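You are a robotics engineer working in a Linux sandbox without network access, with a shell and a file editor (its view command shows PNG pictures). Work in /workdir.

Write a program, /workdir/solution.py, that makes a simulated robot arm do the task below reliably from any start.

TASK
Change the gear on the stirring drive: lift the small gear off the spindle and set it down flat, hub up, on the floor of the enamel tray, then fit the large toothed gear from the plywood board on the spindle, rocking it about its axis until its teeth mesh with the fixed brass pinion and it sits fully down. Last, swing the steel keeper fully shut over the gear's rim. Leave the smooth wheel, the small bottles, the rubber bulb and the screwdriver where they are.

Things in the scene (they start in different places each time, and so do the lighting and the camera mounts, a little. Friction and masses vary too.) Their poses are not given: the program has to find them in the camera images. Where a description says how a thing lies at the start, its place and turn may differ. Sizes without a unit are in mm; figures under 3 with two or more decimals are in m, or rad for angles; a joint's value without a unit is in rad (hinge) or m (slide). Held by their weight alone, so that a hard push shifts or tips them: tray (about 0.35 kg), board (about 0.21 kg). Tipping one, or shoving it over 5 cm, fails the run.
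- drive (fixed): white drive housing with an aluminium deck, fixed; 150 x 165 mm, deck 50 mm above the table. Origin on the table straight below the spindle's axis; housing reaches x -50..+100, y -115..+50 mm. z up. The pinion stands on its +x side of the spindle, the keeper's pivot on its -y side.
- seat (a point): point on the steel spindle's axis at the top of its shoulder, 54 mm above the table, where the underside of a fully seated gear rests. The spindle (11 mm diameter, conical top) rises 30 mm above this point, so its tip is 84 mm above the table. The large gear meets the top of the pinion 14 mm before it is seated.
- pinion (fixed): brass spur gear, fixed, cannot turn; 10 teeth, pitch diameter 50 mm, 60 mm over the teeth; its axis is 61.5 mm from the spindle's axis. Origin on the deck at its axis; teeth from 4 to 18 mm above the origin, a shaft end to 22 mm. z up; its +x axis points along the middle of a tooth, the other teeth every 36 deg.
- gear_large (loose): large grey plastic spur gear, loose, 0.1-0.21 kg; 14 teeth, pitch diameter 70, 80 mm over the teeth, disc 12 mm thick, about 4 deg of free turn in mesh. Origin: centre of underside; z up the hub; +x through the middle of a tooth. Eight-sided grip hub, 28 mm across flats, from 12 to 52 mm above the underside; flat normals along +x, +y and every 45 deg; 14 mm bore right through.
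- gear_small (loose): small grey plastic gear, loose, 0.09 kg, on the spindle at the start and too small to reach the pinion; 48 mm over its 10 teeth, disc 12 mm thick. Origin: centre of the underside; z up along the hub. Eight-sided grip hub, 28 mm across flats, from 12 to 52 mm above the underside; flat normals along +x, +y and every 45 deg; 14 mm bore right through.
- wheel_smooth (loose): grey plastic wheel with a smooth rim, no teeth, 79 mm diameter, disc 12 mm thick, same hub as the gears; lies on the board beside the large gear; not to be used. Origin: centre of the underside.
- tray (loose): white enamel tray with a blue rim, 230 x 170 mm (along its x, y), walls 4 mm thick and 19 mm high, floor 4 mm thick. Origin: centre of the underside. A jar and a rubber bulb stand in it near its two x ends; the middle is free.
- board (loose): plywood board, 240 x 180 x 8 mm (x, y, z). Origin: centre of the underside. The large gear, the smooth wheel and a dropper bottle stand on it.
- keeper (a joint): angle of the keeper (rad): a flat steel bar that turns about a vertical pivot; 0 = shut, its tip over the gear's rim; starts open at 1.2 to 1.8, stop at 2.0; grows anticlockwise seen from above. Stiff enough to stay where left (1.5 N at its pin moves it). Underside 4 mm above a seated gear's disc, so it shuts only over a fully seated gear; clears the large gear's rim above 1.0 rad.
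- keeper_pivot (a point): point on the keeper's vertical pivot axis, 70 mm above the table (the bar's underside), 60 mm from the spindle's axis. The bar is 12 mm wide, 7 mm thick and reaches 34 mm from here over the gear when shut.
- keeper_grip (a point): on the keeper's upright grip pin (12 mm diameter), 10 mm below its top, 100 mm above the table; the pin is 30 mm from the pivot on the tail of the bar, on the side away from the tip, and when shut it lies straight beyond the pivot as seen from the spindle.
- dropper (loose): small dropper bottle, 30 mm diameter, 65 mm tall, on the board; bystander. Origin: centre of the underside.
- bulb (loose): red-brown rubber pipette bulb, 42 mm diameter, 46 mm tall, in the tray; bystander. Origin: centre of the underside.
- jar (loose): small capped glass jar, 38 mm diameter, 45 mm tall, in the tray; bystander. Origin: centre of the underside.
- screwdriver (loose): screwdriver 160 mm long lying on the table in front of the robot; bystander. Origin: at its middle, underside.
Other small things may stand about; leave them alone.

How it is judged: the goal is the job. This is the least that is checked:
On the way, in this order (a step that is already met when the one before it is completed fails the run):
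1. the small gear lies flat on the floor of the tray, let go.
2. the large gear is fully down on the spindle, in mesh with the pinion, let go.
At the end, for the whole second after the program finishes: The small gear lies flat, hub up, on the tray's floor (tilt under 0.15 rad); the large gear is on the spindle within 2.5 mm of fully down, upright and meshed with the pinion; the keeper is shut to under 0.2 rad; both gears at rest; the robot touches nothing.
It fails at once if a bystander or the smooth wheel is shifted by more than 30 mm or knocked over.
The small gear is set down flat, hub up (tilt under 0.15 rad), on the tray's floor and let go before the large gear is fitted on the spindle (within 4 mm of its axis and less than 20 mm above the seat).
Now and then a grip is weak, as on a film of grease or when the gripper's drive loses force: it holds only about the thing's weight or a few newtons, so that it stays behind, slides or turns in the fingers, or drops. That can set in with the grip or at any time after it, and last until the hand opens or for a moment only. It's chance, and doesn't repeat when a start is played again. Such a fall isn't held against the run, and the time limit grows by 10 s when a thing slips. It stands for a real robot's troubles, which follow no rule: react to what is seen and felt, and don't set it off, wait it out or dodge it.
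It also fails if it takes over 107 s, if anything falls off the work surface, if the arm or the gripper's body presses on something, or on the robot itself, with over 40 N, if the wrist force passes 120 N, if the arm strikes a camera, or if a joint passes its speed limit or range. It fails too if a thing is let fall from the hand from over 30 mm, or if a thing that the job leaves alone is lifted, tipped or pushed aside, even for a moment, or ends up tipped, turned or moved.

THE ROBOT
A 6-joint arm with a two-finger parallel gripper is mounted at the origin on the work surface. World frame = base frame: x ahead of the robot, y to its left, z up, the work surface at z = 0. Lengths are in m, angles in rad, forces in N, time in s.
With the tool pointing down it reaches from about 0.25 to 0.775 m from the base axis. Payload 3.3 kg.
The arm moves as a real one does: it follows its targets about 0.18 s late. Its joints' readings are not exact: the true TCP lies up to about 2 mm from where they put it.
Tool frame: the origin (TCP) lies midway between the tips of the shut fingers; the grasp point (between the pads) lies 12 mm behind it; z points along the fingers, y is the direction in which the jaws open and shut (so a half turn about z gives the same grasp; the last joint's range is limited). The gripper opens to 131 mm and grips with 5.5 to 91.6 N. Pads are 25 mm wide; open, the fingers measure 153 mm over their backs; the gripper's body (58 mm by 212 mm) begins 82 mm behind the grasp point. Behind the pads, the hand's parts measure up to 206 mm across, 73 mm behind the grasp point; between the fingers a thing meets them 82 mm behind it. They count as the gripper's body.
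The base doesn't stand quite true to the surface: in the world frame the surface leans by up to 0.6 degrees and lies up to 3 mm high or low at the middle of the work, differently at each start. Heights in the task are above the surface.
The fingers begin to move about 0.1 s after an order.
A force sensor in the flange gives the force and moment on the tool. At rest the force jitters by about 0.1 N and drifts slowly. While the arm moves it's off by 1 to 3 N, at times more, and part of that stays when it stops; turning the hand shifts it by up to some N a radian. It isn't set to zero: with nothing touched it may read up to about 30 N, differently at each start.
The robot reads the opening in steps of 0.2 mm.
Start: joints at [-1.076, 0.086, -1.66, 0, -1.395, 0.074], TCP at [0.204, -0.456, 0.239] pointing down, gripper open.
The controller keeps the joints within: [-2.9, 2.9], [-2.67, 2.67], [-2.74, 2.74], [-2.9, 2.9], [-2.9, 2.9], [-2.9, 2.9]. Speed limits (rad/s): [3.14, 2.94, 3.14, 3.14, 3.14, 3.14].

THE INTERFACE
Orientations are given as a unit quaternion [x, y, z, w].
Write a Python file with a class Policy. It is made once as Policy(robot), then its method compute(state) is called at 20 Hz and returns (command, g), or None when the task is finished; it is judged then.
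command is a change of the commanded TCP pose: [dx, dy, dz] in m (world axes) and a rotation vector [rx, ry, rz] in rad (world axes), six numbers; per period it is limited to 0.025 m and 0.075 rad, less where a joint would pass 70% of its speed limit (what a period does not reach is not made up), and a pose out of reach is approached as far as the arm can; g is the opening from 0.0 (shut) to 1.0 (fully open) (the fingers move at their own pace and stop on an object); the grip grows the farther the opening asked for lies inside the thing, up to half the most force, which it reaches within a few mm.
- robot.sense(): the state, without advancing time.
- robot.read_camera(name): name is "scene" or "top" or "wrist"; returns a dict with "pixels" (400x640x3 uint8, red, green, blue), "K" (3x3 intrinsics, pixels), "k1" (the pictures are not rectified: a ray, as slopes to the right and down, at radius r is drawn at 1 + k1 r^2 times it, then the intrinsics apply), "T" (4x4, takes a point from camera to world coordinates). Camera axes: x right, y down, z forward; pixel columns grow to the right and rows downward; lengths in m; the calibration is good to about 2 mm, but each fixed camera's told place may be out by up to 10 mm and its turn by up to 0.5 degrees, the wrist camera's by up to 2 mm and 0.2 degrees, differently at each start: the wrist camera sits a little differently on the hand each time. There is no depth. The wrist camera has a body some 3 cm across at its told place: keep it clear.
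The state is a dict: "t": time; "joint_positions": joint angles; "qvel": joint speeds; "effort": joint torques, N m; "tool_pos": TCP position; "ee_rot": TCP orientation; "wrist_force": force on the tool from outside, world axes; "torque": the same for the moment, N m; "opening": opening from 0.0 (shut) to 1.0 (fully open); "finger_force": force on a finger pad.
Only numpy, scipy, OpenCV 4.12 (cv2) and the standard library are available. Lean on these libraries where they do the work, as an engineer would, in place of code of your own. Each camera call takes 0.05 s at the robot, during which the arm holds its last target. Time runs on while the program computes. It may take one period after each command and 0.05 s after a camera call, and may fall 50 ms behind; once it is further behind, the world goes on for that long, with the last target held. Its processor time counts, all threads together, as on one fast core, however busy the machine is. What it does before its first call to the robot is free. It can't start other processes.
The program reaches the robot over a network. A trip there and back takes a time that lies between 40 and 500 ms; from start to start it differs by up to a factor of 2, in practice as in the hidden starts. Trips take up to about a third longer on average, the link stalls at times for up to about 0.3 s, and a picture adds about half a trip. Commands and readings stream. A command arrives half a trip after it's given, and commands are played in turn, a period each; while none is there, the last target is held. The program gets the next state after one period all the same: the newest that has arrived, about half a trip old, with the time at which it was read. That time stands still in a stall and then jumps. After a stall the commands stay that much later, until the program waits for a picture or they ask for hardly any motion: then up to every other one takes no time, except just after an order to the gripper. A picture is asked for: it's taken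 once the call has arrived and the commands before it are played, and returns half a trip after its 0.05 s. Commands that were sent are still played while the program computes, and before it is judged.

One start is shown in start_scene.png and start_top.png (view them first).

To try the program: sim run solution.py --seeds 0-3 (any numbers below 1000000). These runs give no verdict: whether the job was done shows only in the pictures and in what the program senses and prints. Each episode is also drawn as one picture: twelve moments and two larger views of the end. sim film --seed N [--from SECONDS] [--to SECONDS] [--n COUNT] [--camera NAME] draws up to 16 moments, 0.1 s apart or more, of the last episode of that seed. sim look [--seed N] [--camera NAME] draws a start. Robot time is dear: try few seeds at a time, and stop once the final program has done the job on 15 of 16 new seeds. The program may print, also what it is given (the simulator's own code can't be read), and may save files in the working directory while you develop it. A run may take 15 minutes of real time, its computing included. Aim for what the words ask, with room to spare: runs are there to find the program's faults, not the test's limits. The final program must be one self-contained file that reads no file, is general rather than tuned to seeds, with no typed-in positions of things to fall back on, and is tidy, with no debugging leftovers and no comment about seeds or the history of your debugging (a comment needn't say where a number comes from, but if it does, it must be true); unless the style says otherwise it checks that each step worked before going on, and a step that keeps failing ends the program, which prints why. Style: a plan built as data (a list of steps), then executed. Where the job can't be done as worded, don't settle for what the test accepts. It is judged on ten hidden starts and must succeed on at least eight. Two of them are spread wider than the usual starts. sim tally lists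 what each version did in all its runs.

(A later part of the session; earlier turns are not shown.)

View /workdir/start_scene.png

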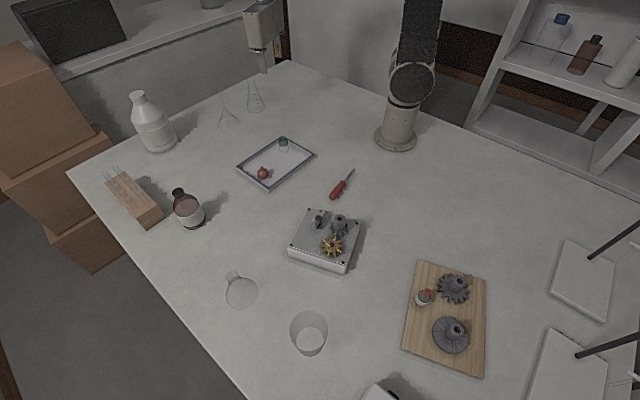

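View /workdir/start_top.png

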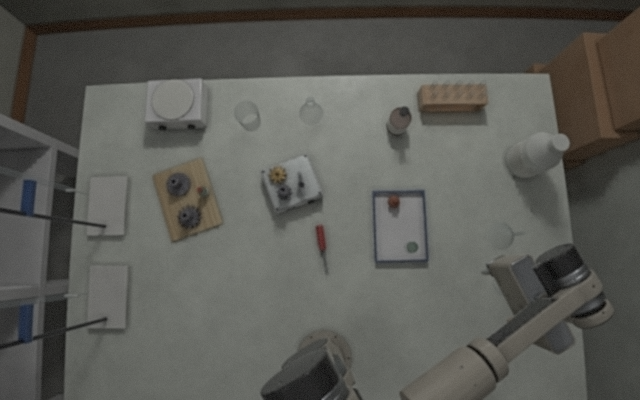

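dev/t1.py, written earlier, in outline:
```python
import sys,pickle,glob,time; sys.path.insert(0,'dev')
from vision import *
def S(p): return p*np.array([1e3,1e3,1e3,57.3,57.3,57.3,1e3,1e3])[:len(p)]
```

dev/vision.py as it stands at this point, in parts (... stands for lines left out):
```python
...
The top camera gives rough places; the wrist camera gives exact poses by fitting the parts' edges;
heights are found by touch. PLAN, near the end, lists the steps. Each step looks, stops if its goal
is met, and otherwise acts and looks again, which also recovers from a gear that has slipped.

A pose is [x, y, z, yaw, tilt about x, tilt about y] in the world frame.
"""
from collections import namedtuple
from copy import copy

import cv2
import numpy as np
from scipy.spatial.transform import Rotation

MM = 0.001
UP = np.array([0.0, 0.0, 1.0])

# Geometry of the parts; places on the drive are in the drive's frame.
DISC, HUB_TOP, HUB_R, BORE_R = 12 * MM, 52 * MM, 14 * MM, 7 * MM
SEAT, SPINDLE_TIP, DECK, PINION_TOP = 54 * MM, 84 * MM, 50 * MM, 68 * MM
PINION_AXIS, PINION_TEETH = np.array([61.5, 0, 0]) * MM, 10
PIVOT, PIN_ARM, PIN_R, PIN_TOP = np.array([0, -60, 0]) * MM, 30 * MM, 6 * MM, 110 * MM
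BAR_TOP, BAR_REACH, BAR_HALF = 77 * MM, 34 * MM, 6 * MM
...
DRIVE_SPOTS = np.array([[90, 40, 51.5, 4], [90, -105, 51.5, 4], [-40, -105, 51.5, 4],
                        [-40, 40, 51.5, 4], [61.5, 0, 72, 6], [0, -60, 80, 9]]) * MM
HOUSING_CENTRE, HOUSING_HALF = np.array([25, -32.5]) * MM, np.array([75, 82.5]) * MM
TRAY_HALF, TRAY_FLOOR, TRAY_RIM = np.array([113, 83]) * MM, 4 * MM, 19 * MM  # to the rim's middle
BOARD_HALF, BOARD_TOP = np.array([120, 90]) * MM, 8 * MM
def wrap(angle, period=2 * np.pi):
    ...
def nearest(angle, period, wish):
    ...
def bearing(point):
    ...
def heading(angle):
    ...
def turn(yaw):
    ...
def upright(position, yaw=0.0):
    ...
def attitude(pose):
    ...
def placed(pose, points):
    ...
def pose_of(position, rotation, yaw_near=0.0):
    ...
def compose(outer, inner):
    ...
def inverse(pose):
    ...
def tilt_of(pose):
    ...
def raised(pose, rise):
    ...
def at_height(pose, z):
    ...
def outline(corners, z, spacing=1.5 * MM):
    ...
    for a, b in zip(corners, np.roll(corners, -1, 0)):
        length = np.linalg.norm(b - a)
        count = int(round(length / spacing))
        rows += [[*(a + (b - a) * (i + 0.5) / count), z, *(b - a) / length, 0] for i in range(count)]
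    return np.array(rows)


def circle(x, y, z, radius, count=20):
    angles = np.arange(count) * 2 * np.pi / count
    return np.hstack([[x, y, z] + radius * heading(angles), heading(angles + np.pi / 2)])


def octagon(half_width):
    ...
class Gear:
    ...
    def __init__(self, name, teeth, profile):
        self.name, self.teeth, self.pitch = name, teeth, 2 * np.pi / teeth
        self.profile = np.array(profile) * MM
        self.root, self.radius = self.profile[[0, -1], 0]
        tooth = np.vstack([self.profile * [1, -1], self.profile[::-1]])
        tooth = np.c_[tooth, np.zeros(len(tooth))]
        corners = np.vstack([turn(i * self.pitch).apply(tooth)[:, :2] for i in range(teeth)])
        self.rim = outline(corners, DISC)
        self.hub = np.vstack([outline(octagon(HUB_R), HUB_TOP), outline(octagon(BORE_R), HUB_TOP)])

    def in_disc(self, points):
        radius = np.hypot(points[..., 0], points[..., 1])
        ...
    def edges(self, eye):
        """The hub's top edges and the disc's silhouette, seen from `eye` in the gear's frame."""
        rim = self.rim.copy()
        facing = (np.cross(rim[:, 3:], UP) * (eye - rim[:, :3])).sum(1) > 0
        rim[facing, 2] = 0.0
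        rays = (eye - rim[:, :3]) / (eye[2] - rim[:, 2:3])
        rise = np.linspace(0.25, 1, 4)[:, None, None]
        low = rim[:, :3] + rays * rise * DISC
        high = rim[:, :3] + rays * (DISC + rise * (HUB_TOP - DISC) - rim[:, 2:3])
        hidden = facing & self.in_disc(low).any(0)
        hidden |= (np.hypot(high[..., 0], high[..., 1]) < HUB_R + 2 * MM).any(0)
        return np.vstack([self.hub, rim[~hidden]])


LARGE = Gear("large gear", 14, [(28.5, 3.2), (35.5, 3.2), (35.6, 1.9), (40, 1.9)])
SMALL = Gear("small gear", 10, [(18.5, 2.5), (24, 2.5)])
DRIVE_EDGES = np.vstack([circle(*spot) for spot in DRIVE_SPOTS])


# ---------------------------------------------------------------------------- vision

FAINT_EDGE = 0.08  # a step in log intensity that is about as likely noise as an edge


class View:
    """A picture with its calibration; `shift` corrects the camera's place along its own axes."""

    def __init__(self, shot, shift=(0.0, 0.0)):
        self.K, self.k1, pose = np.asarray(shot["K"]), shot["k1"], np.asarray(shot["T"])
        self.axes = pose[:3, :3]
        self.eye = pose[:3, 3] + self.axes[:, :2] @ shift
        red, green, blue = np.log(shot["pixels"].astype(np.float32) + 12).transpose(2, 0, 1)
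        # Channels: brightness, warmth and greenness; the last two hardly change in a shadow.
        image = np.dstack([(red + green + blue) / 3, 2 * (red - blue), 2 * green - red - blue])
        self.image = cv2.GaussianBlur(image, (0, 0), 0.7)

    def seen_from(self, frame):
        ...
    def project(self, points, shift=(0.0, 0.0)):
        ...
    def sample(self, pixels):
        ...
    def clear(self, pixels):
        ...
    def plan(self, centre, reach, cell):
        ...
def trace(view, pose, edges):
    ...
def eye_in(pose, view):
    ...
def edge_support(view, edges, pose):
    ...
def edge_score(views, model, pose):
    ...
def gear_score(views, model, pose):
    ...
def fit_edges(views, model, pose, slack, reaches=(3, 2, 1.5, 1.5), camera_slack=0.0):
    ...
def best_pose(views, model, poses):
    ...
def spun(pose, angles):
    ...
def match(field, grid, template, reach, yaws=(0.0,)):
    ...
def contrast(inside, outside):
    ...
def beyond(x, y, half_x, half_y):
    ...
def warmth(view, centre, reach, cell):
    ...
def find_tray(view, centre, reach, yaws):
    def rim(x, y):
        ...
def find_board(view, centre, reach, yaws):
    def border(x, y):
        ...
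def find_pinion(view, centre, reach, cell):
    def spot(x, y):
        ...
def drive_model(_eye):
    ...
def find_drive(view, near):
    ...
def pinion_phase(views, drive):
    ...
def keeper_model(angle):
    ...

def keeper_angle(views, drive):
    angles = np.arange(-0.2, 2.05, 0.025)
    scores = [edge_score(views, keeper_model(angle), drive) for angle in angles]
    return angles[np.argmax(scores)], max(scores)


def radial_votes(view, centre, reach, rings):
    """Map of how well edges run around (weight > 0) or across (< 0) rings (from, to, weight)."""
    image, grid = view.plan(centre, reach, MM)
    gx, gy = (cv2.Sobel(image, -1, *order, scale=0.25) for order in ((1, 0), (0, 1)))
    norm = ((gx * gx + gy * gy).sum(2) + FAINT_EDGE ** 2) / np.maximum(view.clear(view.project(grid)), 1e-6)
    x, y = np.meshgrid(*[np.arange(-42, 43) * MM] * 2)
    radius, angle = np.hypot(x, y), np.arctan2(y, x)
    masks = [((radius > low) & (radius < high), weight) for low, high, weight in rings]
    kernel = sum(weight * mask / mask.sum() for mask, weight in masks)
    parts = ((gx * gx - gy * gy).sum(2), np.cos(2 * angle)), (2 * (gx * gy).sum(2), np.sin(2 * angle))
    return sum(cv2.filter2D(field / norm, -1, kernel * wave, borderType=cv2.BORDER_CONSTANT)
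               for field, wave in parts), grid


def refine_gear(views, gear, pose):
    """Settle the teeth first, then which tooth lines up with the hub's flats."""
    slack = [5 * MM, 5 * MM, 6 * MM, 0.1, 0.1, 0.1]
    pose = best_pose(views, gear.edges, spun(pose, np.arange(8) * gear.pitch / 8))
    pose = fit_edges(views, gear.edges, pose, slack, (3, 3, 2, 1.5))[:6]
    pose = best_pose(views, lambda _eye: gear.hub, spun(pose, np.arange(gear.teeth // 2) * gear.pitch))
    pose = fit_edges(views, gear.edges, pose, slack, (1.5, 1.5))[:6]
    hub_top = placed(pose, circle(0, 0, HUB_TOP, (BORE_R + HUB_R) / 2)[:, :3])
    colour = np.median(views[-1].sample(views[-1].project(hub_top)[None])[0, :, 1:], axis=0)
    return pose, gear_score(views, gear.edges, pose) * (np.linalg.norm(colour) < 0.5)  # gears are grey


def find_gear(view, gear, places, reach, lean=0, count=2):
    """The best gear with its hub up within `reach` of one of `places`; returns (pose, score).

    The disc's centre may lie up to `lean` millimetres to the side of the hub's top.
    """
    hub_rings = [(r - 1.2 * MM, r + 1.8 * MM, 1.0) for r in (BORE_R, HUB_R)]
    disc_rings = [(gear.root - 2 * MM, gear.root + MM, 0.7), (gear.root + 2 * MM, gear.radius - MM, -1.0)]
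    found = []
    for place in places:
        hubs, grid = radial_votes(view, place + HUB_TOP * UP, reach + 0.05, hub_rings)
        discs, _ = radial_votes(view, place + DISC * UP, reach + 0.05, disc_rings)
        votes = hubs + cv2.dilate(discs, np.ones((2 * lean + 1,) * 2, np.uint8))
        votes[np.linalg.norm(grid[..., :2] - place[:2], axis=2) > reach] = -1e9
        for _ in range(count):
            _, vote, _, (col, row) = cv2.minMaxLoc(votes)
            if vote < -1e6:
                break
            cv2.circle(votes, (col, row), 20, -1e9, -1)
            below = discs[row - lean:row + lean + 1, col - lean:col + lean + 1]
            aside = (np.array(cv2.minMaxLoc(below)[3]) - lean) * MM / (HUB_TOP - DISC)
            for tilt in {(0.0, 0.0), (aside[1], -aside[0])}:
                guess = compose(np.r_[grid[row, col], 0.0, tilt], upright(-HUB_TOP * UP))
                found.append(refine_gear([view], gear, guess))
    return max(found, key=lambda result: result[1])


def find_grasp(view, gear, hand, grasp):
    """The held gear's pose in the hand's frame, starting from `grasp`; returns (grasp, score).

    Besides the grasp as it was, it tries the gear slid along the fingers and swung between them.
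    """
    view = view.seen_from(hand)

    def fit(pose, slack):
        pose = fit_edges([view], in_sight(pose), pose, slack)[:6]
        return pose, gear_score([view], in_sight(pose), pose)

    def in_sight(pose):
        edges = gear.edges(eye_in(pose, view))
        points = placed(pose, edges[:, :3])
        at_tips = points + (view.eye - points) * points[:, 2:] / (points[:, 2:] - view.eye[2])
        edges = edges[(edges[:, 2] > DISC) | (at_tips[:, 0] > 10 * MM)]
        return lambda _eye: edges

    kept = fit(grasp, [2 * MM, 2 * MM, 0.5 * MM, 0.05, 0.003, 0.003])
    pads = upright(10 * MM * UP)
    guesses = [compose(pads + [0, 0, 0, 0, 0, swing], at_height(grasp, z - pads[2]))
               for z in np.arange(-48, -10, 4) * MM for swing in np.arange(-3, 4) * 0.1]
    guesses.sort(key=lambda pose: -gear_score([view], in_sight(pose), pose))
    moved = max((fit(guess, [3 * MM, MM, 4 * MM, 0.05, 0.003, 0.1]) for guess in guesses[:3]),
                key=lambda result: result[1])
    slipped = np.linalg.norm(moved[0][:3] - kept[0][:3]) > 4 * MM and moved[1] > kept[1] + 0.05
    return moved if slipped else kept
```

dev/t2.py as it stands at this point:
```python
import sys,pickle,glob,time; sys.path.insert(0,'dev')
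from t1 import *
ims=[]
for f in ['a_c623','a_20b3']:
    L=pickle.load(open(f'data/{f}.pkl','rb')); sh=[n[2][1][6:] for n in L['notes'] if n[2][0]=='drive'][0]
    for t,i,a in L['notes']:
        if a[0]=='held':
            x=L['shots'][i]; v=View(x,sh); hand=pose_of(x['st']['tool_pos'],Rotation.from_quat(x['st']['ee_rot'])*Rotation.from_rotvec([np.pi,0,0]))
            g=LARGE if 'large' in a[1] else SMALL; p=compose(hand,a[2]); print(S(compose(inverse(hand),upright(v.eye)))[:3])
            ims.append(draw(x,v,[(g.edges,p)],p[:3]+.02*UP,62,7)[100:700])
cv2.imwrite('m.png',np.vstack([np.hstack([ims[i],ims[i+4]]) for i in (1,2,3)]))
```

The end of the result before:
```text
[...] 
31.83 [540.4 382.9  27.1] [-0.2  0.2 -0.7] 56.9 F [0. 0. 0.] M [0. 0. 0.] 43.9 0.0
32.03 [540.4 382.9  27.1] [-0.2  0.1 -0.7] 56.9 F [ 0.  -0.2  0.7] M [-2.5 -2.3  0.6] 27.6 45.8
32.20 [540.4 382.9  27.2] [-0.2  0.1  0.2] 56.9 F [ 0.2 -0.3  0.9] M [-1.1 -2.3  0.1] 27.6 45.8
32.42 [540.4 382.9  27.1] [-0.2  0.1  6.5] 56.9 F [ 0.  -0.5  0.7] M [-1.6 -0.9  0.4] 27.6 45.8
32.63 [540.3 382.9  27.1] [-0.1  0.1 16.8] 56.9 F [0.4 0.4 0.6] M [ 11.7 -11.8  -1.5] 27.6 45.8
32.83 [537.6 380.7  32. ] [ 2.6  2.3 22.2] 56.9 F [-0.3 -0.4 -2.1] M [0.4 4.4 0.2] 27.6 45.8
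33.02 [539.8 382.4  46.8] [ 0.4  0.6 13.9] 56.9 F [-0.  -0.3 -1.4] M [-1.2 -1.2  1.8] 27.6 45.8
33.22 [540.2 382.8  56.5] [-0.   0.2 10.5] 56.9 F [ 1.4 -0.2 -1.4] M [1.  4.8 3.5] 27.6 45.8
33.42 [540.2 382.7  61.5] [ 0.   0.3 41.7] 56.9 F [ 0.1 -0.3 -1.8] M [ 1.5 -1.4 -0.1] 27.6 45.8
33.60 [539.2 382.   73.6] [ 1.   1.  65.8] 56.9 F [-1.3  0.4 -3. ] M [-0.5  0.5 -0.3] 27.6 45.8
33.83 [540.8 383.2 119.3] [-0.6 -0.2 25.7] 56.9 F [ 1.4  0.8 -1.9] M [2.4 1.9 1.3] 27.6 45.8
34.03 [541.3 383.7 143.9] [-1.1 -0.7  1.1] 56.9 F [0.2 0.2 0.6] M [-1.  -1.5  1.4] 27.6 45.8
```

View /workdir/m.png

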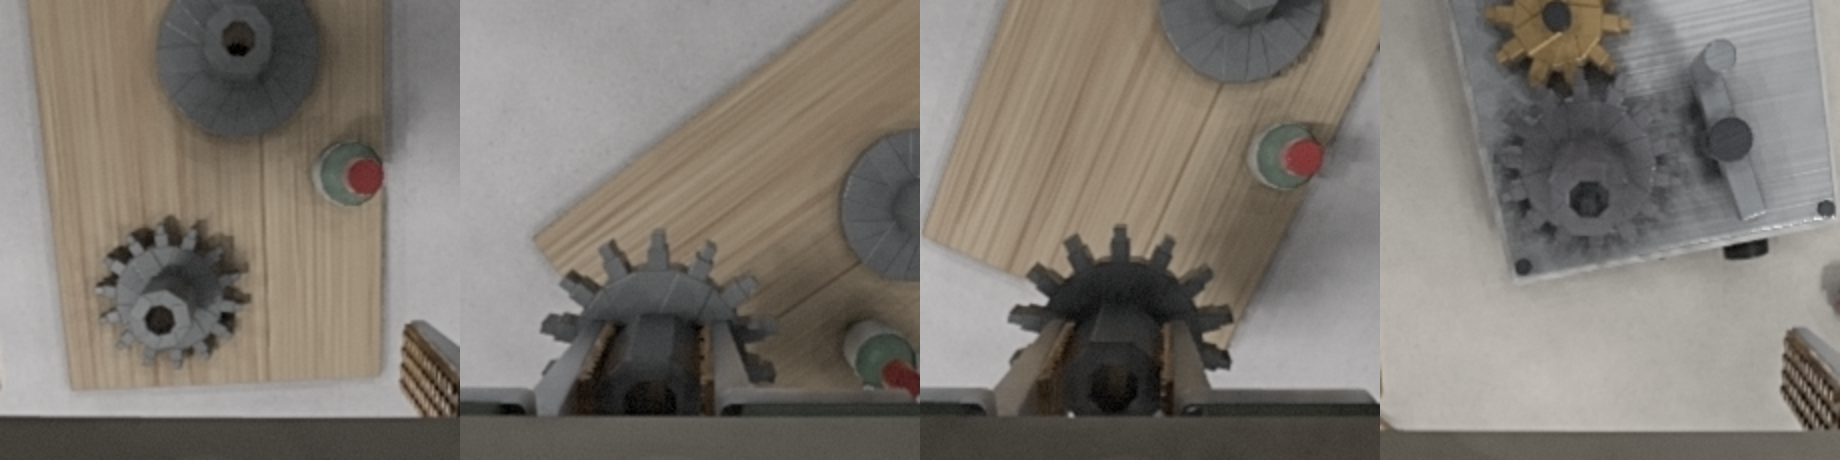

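```bash
cd /workdir; python3 - <<'E'
v=open('dev/vision.py').read()
v=v.replace('''def circle(''','''def prism(corners, bottom, top):
    """Samples of a prism's edges, as rows of point, tangent and the two adjoining faces' normals."""
    rows = []
    for z, cap in ((bottom, -UP), (top, UP)):
        rows += [[*edge, *np.cross(edge[3:], UP), *cap] for edge in outline(corners, z)]
    sides = np.cross(np.c_[np.roll(corners, -1, 0) - corners, np.zeros(len(corners))], UP)
    for corner, before, after in zip(corners, np.roll(sides, 1, 0), sides):
        rows += [[*corner, z, *UP, *before, *after] for z in np.arange(bottom + MM, top, 1.5 * MM)]
    return np.array(rows)


def circle(''')
v=v.replace('''outline(octagon(BORE_R), HUB_TOP)])
''','''outline(octagon(BORE_R), HUB_TOP)])
        self.creases = np.vstack([prism(corners, 0, DISC), prism(octagon(HUB_R), DISC, HUB_TOP)])
        self.lying_tilt = np.pi / 2 + np.arctan2(self.radius - HUB_R, HUB_TOP - DISC)
''')
v=v.replace('''        return np.vstack([self.hub, rim[~hidden]])
''','''        return np.vstack([self.hub, rim[~hidden]])

    def silhouette(self, eye):
        """The outline of the whole gear from any side."""
        rays = eye - self.creases[:, :3]
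        turning = (rays * self.creases[:, 6:9]).sum(1) * (rays * self.creases[:, 9:]).sum(1) < 0
        edges, rays = self.creases[turning, :6], rays[turning] / np.linalg.norm(rays[turning], axis=1, keepdims=True)
        path = edges[:, :3] + rays * np.arange(-40.5, 41, 3)[:, None, None] * MM
        z, in_hub = path[..., 2], np.hypot(path[..., 0], path[..., 1]) < HUB_R - 0.5 * MM
        solid = (z > 0) & ((in_hub & (z < HUB_TOP)) | (self.in_disc(path) & (z < DISC)))
        return edges[solid.sum(0) < 2]
''')
v=v.replace('''def radial_votes(view, centre, reach, rings):
    """Map of how well edges run around (weight > 0) or across (< 0) rings (from, to, weight)."""
    image, grid = view.plan(centre, reach, MM)
    gx, gy = (cv2.Sobel(image, -1, *order, scale=0.25) for order in ((1, 0), (0, 1)))
    norm = ((gx * gx + gy * gy).sum(2) + FAINT_EDGE ** 2) / np.maximum(view.clear(view.project(grid)), 1e-6)
''','''def edge_directions(view, centre, reach, cell):
    """Edges in a plan view as complex numbers, of size up to 1 and twice the normal's angle."""
    image, grid = view.plan(centre, reach, cell)
    slope = cv2.Sobel(image, -1, 1, 0, scale=0.25) + 1j * cv2.Sobel(image, -1, 0, 1, scale=0.25)
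    field = (slope ** 2).sum(2) / ((abs(slope) ** 2).sum(2) + FAINT_EDGE ** 2)
    return field * view.clear(view.project(grid)), grid


def correlate(field, kernel):
    return sum(cv2.filter2D(part(field).astype(np.float32), -1, part(kernel), borderType=cv2.BORDER_CONSTANT)
               for part in (np.real, np.imag))


def radial_votes(view, centre, reach, rings):
    """Map of how well edges run around (weight > 0) or across (< 0) rings (from, to, weight)."""
    field, grid = edge_directions(view, centre, reach, MM)
''')
a=v.index("    parts = ((gx"); b=v.index("def refine_gear")
v=v[:a]+"    return correlate(field, kernel * np.exp(2j * angle)), grid\n\n\n"+v[b:]
a=v.index("def refine_gear"); b=v.index("def find_gear")
v=v[:a]+'''def refine_gear(views, gear, pose):
    """Fit the teeth first, then choose which tooth lines up with the hub; returns (pose, score)."""
    model = gear.silhouette if tilt_of(pose) > TOPPLED else gear.edges
    slack = [5 * MM, 5 * MM, 6 * MM, 0.1, 0.1, 0.1]
    pose = best_pose(views, model, spun(pose, np.arange(8) * gear.pitch / 8))
    pose = fit_edges(views, model, pose, slack, (3, 3, 2, 1.5))[:6]
    pose = best_pose(views, model, spun(pose, np.arange(gear.teeth // 2) * gear.pitch))
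    pose = fit_edges(views, model, pose, slack, (1.5, 1.5))[:6]
    hub = placed(pose, circle(0, 0, HUB_TOP - 5 * MM, (BORE_R + HUB_R) / 2)[:, :3])
    colour = np.median(views[-1].sample(views[-1].project(hub)[None])[0, :, 1:], axis=0)
    return pose, gear_score(views, model, pose) * (np.linalg.norm(colour) < 0.5)  # gears are grey


'''+v[b:]
v=v.replace('''def find_grasp(''','''def find_toppled(view, gear, places, reach, count=5):
    """The best gear lying on its side within `reach` of one of `places`; returns (pose, score)."""
    cell, half, middle = 1.5 * MM, 36, upright(-HUB_TOP / 2 * UP)
    guesses = []
    for place in places:
        centre = place + 0.8 * gear.radius * UP
        field, grid = edge_directions(view, centre, reach, cell)
        for tilt in (1.2, gear.lying_tilt):
            lying = compose(np.r_[0, 0, 0, 0, 0, tilt], middle)
            edges = np.vstack([
                np.hstack([placed(pose, rows[:, :3]), attitude(pose).apply(rows[:, 3:])])
                for pose in spun(lying, np.arange(3) * gear.pitch / 3)
                for rows in [gear.silhouette(placed(inverse(pose), UP))]])
            points, normals = (edges[:, i] + 1j * edges[:, i + 1] for i in (0, 3))
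            for yaw in np.radians(np.arange(0, 360, 12)):
                cells = np.round(points * np.exp(1j * yaw) / cell) + half * (1 + 1j)
                kernel = np.zeros((2 * half + 1,) * 2, complex)
                np.add.at(kernel, (cells.imag.astype(int), cells.real.astype(int)), -(normals * np.exp(1j * yaw)) ** 2)
                _, vote, _, (col, row) = cv2.minMaxLoc(correlate(field, kernel / len(edges)))
                guesses.append((vote, compose(upright(grid[row, col], yaw), lying)))
    guesses.sort(key=lambda guess: -guess[0])
    return max((refine_gear([view], gear, pose) for _, pose in guesses[:count]), key=lambda result: result[1])


def find_grasp(''')
v=v.replace("FAINT_EDGE = 0.08","TOPPLED = 0.7  # a gear tilted further than this is treated as lying on its side\nFAINT_EDGE = 0.08")
open('dev/vision.py','w').write(v)
E
cat > dev/t5.py <<'E'
import sys,pickle,glob,time; sys.path.insert(0,'dev')
from t1 import *
rows=[]
for f in ['c_c98f','c_052b','c_b0e6','c_8055']:
    L=pickle.load(open(f'data/{f}.pkl','rb')); q=[n[2][1] for n in L['notes'] if n[2][0]=='drive'][0]; near=[n[2][3] for n in L['notes'] if n[2][0]=='DROP'][0]
    ims=[];R=[]
    for i in [i for t,i,a in L['notes'] if a[0]=='wide'][:4]:
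        x=L['shots'][i]; v=View(x,q[6:]); t=time.process_time()
        p,s=find_toppled(v,SMALL,[np.r_[near[:2],q[2]+z] for z in (.004,.055)],.17); print(f,S(p),round(s,2),round(tilt_of(p)*57.3),round(time.process_time()-t,2)); R.append((s,p,v))
        ims.append(draw(x,v,[(SMALL.silhouette,p)],placed(p,.026*UP),45,4))
    b=max(R[:2],key=lambda r:r[0]); p,s=refine_gear([r[2] for r in R[:2]],SMALL,b[1]); print('  both',S(p),round(s,2),round(tilt_of(p)*57.3),q[2])
    ims.append(draw(x,v,[(SMALL.silhouette,p)],placed(p,.026*UP),45,4)); rows.append(np.hstack(ims))
cv2.imwrite('m.png',np.vstack(rows))
E
python3 dev/t5.py
```

View /workdir/m.png

```text
c_c98f [ 588.5  150.1   19.1  135.9 -101.4   14.4] 0.5 102 3.65
c_c98f [ 589.1  150.5   18.6  244.1 -101.4   14.7] 0.48 102 3.75
c_c98f [ 588.9  150.2   20.8  111.2 -101.8   13.1] 0.42 103 3.62
c_c98f [ 589.1  150.3   19.4  245.9 -101.4   13.8] 0.5 102 3.64
  both [ 588.8  150.4   18.6  279.3 -101.7   14.8] 0.49 103 -0.0033418802206362876
c_052b [515.3  -4.2  76.8 180.4  -8.4  98.6] 0.27 99 3.84
c_052b [630.7  94.4  72.3 183.5 -27.1 -99.7] 0.31 103 3.55
c_052b [515.4  -4.5  76.7 180.9  -9.7  98.5] 0.28 99 3.52
c_052b [ 631.5   95.3   72.3  180.9  -27.1 -101.2] 0.31 105 3.66
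  both [634.   99.2  65.1 183.9 -26.6 -99.9] 0.25 103 0.0026933643264094318
c_b0e6 [ 530.5 -373.9   35.4  203.2    0.3  -98.6] 0.44 99 3.6
c_b0e6 [ 501.9 -301.9   16.8  443.1   68.9  -14.4] 0.53 70 3.56
c_b0e6 [ 530.8 -374.    32.8  209.     1.5  -99.3] 0.43 99 3.57
c_b0e6 [ 501.8 -301.7   16.5  443.1   69.8  -14.2] 0.52 71 3.55
  both [ 501.6 -301.6   18.2  443.4   69.9  -14.6] 0.5 71 8.074565425201904e-05
c_8055 [ 526.  -294.    78.8  183.2   -5.4  -93.4] 0.4 94 3.56
c_8055 [ 534.2 -140.5   23.2  196.4 -102.6  -14.1] 0.48 104 3.58
c_8055 [ 533.  -139.8   25.7   95.  -105.4  -12.2] 0.34 106 3.59
c_8055 [ 534.3 -140.5   23.1  196.  -102.7  -13.8] 0.49 104 3.55
  both [ 533.5 -140.6   25.6  231.3 -103.5  -13. ] 0.49 104 0.0011333163224070718
```

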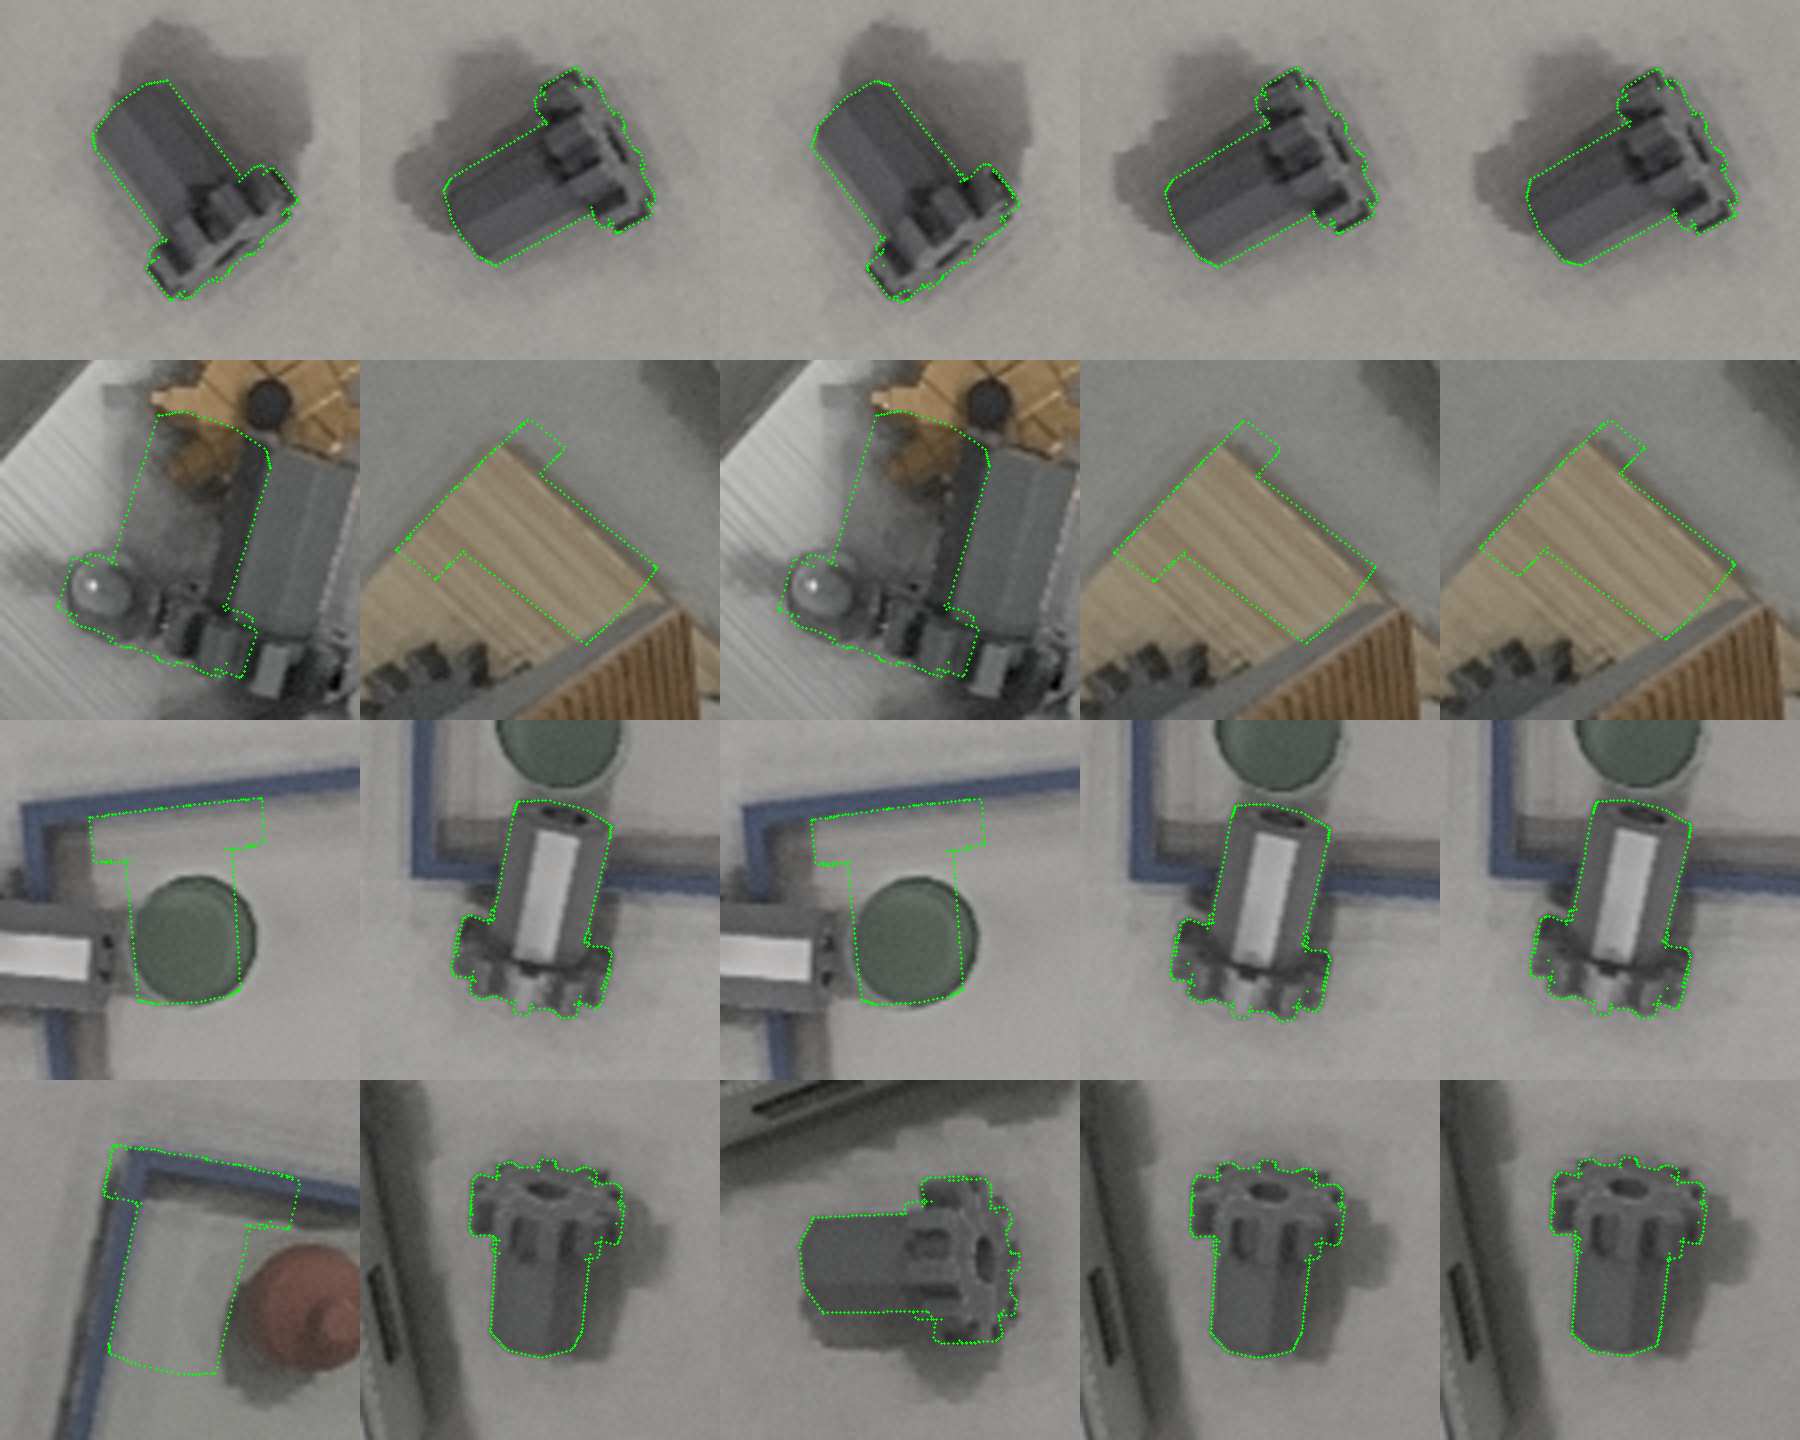

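```bash
cd /workdir; python3 - <<'E'
v=open('dev/vision.py').read()
a=v.index("def find_toppled"); b=v.index("def find_grasp")
v=v[:a]+'''def dark_grey(view, values):
    """From 0 to 1, how much sampled picture values look like the gears' plastic."""
    darkness = view.brightness - values[..., 0]
    return np.clip(darkness / 0.25, 0, 1) * np.clip((0.45 - np.linalg.norm(values[..., 1:], axis=-1)) / 0.2, 0, 1)


def lying_guesses(view, gear, centre):
    """Poses of a gear on its side near `centre`, each after the vote that its outline gets."""
    cell, half = 1.5 * MM, int((gear.radius + 18 * MM) / (1.5 * MM))
    field, grid = edge_directions(view, centre, gear.radius + 45 * MM, cell)
    plastic = dark_grey(view, view.sample(view.project(grid)))
    for tilt in (1.2, gear.lying_tilt):
        lying = compose(np.r_[0, 0, 0, 0, 0, tilt], upright(-HUB_TOP / 2 * UP))
        points, tangents = [], []
        for pose in spun(lying, np.arange(3) * gear.pitch / 3):
            edges = gear.silhouette(placed(inverse(pose), UP))
            points += list(placed(pose, edges[:, :3]) @ [1, 1j, 0])
            tangents += list(attitude(pose).apply(edges[:, 3:]) @ [1, 1j, 0])
        for yaw in np.radians(np.arange(0, 360, 10)):
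            cells = np.round(np.multiply(points, np.exp(1j * yaw) / cell)) + half * (1 + 1j)
            cols, rows = cells.real.astype(int), cells.imag.astype(int)
            kernel, body = np.zeros((2 * half + 1,) * 2, complex), np.zeros((2 * half + 1,) * 2)
            np.add.at(kernel, (rows, cols), -np.multiply(tangents, np.exp(1j * yaw)) ** 2 / len(rows))
            cv2.fillConvexPoly(body, cv2.convexHull(np.c_[cols, rows].astype(np.int32)), 1.0)
            votes = correlate(field, kernel) + 0.5 * cv2.filter2D(plastic, -1, body / body.sum())
            _, vote, _, (col, row) = cv2.minMaxLoc(votes)
            yield vote, compose(upright(grid[row, col], yaw), lying)


def find_toppled(views, gear, places, reach):
    """The best gear lying on its side within `reach` of one of `places`; returns (pose, score)."""
    guesses = []
    for place in places:
        plans = [view.plan(place + 0.8 * gear.radius * UP, reach, 3 * MM) for view in views]
        grid = plans[0][1]
        blobs = np.min([dark_grey(view, image) * view.clear(view.project(grid))
                        for view, (image, _) in zip(views, plans)], axis=0)
        blobs = cv2.GaussianBlur(blobs, (0, 0), 4) - 0.7 * cv2.GaussianBlur(blobs, (0, 0), 14)
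        for view in 2 * views:
            _, _, _, (col, row) = cv2.minMaxLoc(blobs)
            guesses += sorted(lying_guesses(view, gear, grid[row, col]), key=lambda guess: -guess[0])[:2]
            if view is views[-1]:
                cv2.circle(blobs, (col, row), 15, -1.0, -1)
    guesses.sort(key=lambda guess: -guess[0])
    return max((refine_gear(views, gear, pose) for _, pose in guesses[:6]), key=lambda result: result[1])


'''+v[b:]
v=v.replace('''        self.image = cv2.GaussianBlur(image, (0, 0), 0.7)
''','''        self.image = cv2.GaussianBlur(image, (0, 0), 0.7)
        self.brightness = np.percentile(image[:270:4, ::4, 0], 60)  # of the table
''')
v=v.replace("MM = 0.001","cv2.setNumThreads(1)\n\nMM = 0.001")
open('dev/vision.py','w').write(v)
E
cat > dev/t5.py <<'E'
import sys,pickle,glob,time; sys.path.insert(0,'dev')
from t1 import *
rows=[]
for f in ['c_c98f','c_052b','c_b0e6','c_8055']:
    L=pickle.load(open(f'data/{f}.pkl','rb')); q=[n[2][1] for n in L['notes'] if n[2][0]=='drive'][0]; near=[n[2][3] for n in L['notes'] if n[2][0]=='DROP'][0]
    ims=[];I=[i for t,i,a in L['notes'] if a[0]=='wide']
    for k in (0,2):
        X=[L['shots'][i] for i in I[k:k+2]]; V=[View(x,q[6:]) for x in X]; t=time.process_time()
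        p,s=find_toppled(V,SMALL,[np.r_[near[:2],q[2]+z] for z in (.004,.055)],.17); print(f,S(p),round(s,2),round(tilt_of(p)*57.3),round(time.process_time()-t,2))
        ims+=[draw(x,v,[(SMALL.silhouette,p)],placed(p,.026*UP),50,4) for x,v in zip(X,V)]
    rows.append(np.hstack(ims))
cv2.imwrite('m.png',np.vstack(rows))
E
python3 dev/t5.py
```

View /workdir/m.png

```text
c_c98f [ 588.8  150.4   18.6   99.3 -101.8   14.8] 0.49 103 11.37
c_c98f [ 588.7  150.3   19.6  244.4 -101.3   14.5] 0.51 102 11.42
c_052b [518.2 -29.3  82.9   9.6 -12.4  93.7] 0.32 95 11.4
c_052b [518.  -29.2  79.8  11.3 -12.8  93.8] 0.31 95 11.5
c_b0e6 [ 501.6 -301.7   18.3  263.4   69.8  -14.6] 0.5 71 11.76
c_b0e6 [ 501.4 -301.7   18.5  262.7   69.6  -14.1] 0.51 71 12.11
c_8055 [ 533.5 -140.6   25.6  231.2 -103.5  -12.9] 0.49 104 12.37
c_8055 [ 533.5 -141.    26.4  230.8 -103.5  -12.8] 0.49 104 12.52
```

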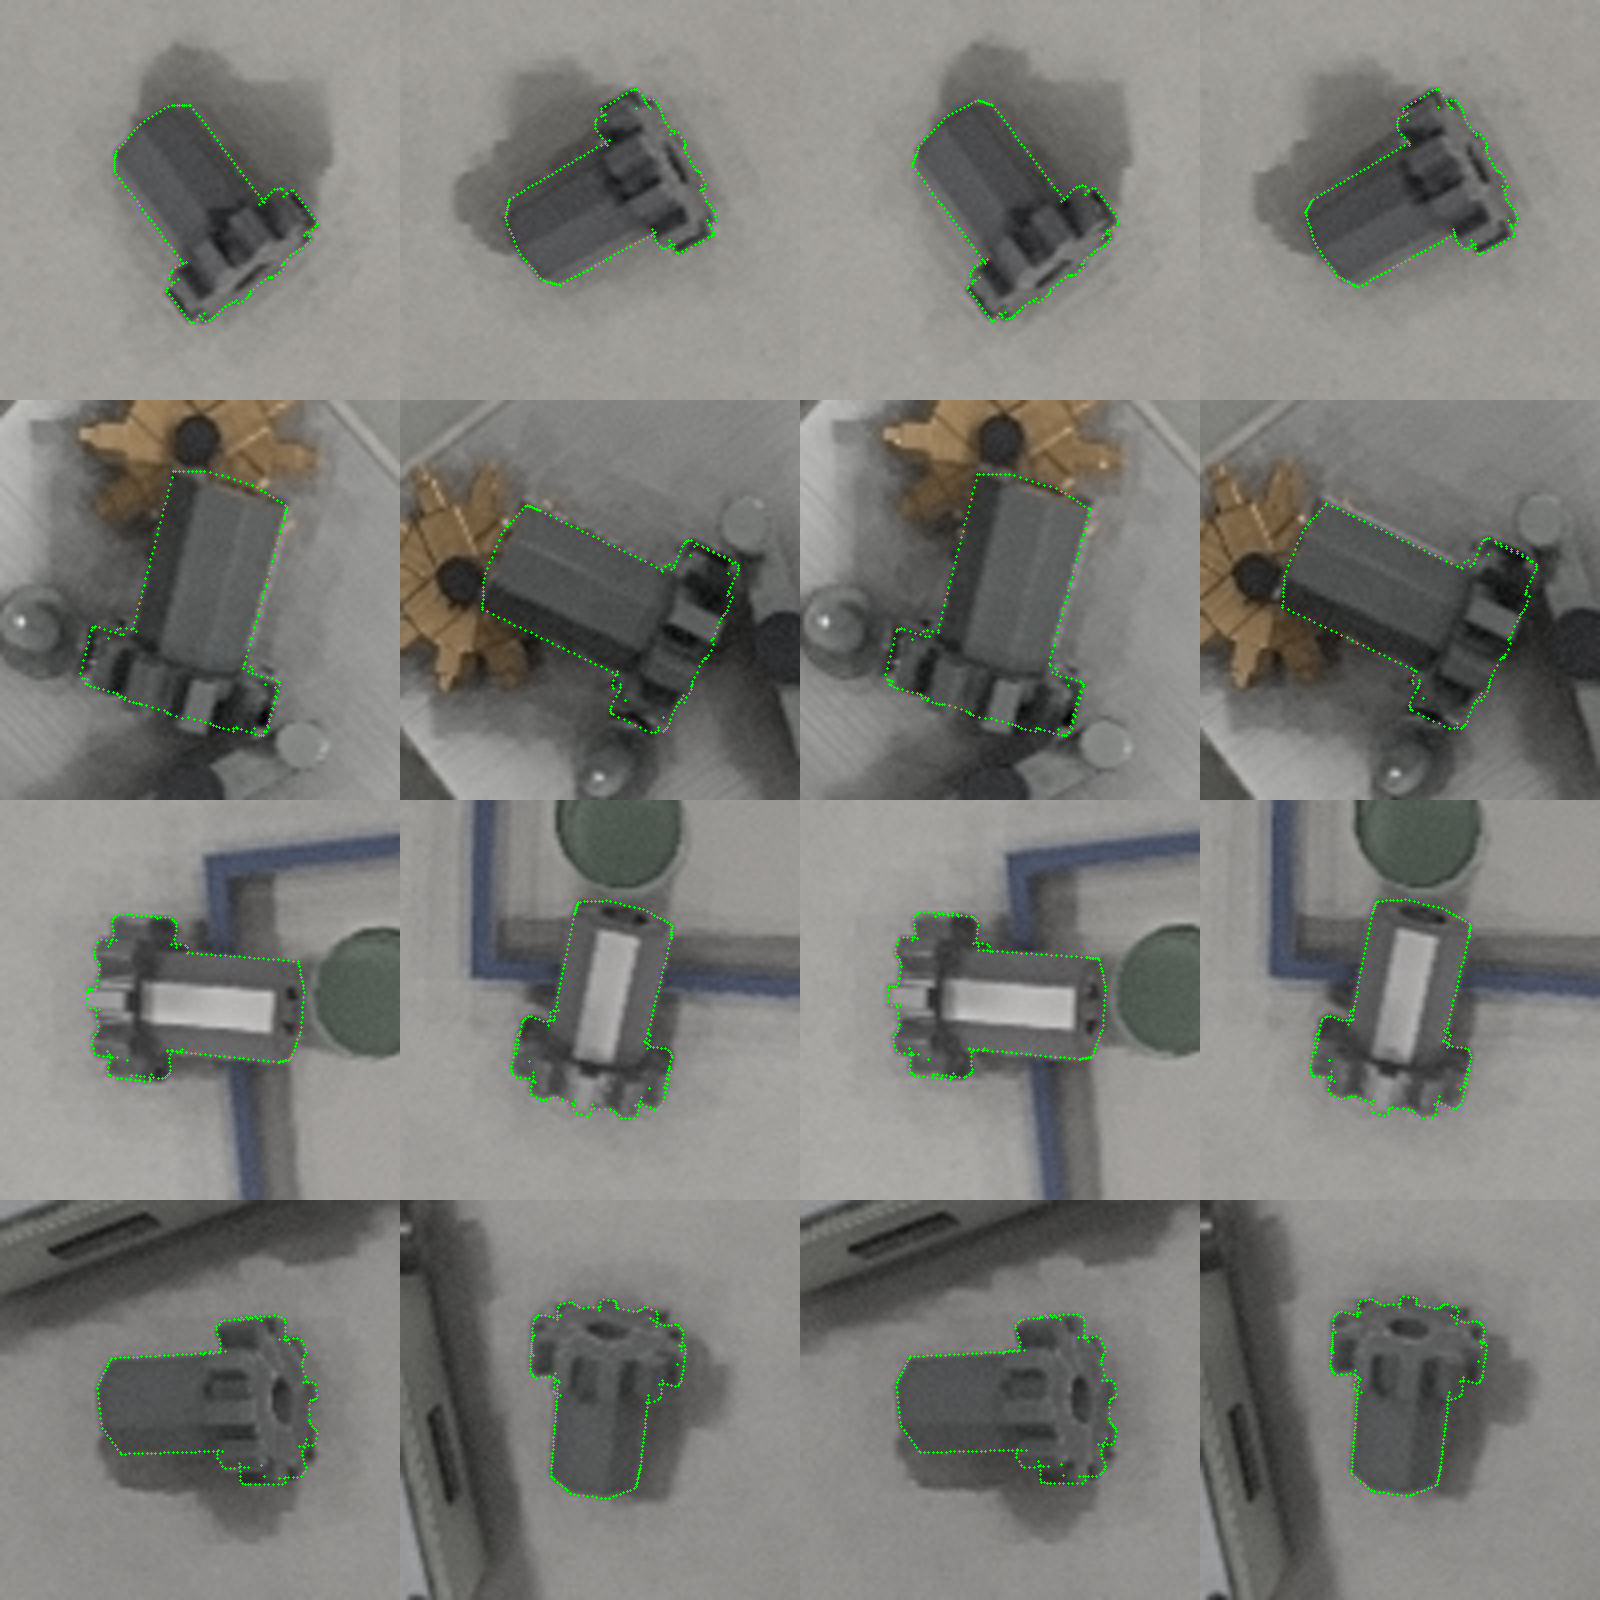

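```bash
cd /workdir; python3 - <<'E'
v=open('dev/vision.py').read()
a=v.index("def lying_guesses"); b=v.index("def find_grasp")
v=v[:a]+'''class ToppledFinder:
    """Finds a gear on its side by correlating plan views with its outline in every heading."""

    CELL, REACH = 1.5 * MM, 0.18
    SIZE = 256  # cells of the Fourier transforms, enough for the plan view

    def __init__(self, gear):
        self.gear, self.poses, kernels = gear, [], []
        for tilt in (1.2, gear.lying_tilt):
            lying = compose(np.r_[0, 0, 0, 0, 0, tilt], upright(-HUB_TOP / 2 * UP))
            points, tangents = [], []
            for pose in spun(lying, np.arange(3) * gear.pitch / 3):
                edges = gear.silhouette(placed(inverse(pose), UP))
                points += list(placed(pose, edges[:, :3]) @ [1, 1j, 0])
                tangents += list(attitude(pose).apply(edges[:, 3:]) @ [1, 1j, 0])
            for yaw in np.radians(np.arange(0, 360, 10)):
                self.poses.append(compose(upright(np.zeros(3), yaw), lying))
                kernels.append(self.kernel(np.multiply([points, tangents], np.exp(1j * yaw))))
        self.spectra = fft.rfft2(np.array(kernels)).conj()

    def kernel(self, edges):
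        """Weights, centred on cell (0, 0), for the two parts of the edge field and for the plastic."""
        points, tangents = edges
        cells = np.round(np.c_[points.real, points.imag] / self.CELL).astype(np.int32) + self.SIZE // 2
        kernel = np.zeros((3, self.SIZE, self.SIZE), np.float32)
        for layer, part in zip(kernel, (np.real, np.imag)):
            np.add.at(layer, (cells[:, 1], cells[:, 0]), part(-tangents ** 2) / len(cells))
        cv2.fillConvexPoly(kernel[2], cv2.convexHull(cells), 1.0)
        kernel[2] *= 0.5 / kernel[2].sum()
        return fft.ifftshift(kernel, axes=(1, 2))

    def find(self, views, places):
        """The best gear around one of `places`; returns (pose, score)."""
        guesses = []
        for view, place in product(views, places):
            field, grid = edge_directions(view, place + 0.8 * self.gear.radius * UP, self.REACH, self.CELL)
            pixels = view.project(grid)
            plastic = dark_grey(view, view.sample(pixels)) * view.clear(pixels)
            plastic -= 0.7 * cv2.blur(plastic, (61, 61))
            spectrum = fft.rfft2(np.float32([field.real, field.imag, plastic]), (self.SIZE,) * 2)
            votes = fft.irfft2((self.spectra * spectrum).sum(1))[:, :len(grid), :len(grid)]
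            for _ in range(2):
                index, row, col = np.unravel_index(votes.argmax(), votes.shape)
                guesses.append((votes[index, row, col], self.poses[index] + upright(grid[row, col])))
                votes[:, max(row - 5, 0):row + 6, max(col - 5, 0):col + 6] = -1
        guesses.sort(key=lambda guess: -guess[0])
        return best_of(refine_gear(views, self.gear, pose) for _, pose in guesses[:5])


'''+v[b:]
v=v.replace("from copy import copy\n","from copy import copy\nfrom itertools import product\n").replace("from scipy.spatial","from scipy import fft\nfrom scipy.spatial")
v=v.replace('''def spun(''','''def best_of(results):
    """The best of some (pose, score) pairs."""
    return max(results, key=lambda result: result[1])


def spun(''').replace("max(found, key=lambda result: result[1])","best_of(found)").replace('''max((fit(guess, [3 * MM, MM, 4 * MM, 0.05, 0.003, 0.1]) for guess in guesses[:3]),
                key=lambda result: result[1])''','''best_of(fit(guess, [3 * MM, MM, 4 * MM, 0.05, 0.003, 0.1]) for guess in guesses[:3])''')
open('dev/vision.py','w').write(v)
E
sed -i 's/p,s=find_toppled(V,SMALL,\(.*\),.17);/p,s=TF.find(V,\1);/; s/^rows=\[\]/rows=[]; t=time.process_time(); TF=ToppledFinder(SMALL); print(time.process_time()-t)/' dev/t5.py; python3 dev/t5.py
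python3 - <<'E'
# planar arm geometry from logs, to check wrist angles for a leaning hand
import pickle,numpy as np
class Gear: pass
L=pickle.load(open('/workdir/data/b_1f25.pkl','rb')); q=np.array([s[0]['joint_positions'] for s in L['st']]); p=np.array([s[0]['tool_pos'] for s in L['st']])
f=q[:,1]-q[:,2]; w=np.hypot(p[:,0],p[:,1])*1j+p[:,2]
A=np.c_[np.ones(len(q)),np.exp(1j*q[:,1]),np.exp(1j*f)]; x=np.linalg.lstsq(A,w,rcond=None)[0]; print(x,abs(A@x-w).max())
E
```

```text
1.204795421
c_c98f [ 588.8  150.4   18.6   99.3 -101.8   14.8] 0.49 103 1.23
c_c98f [ 588.7  150.3   19.6  244.4 -101.3   14.5] 0.51 102 0.89
c_052b [514.   -8.8  84.3  12.7 -12.6  90.1] 0.37 91 1.09
c_052b [514.1  -8.9  84.9  13.8 -12.5  90. ] 0.38 91 0.92
c_b0e6 [ 501.6 -301.6   18.3  263.3   69.8  -14.6] 0.5 71 0.91
c_b0e6 [ 501.4 -301.7   18.5  262.7   69.6  -14.1] 0.51 71 0.85
c_8055 [ 533.5 -140.6   25.6  231.2 -103.5  -12.9] 0.49 104 0.87
c_8055 [ 533.5 -141.    26.4  230.8 -103.5  -12.8] 0.49 104 0.88
[-0.06750568+0.00136086j  0.39266782-0.0004491j   0.47327282+0.00259107j] 0.003516662535719282
```

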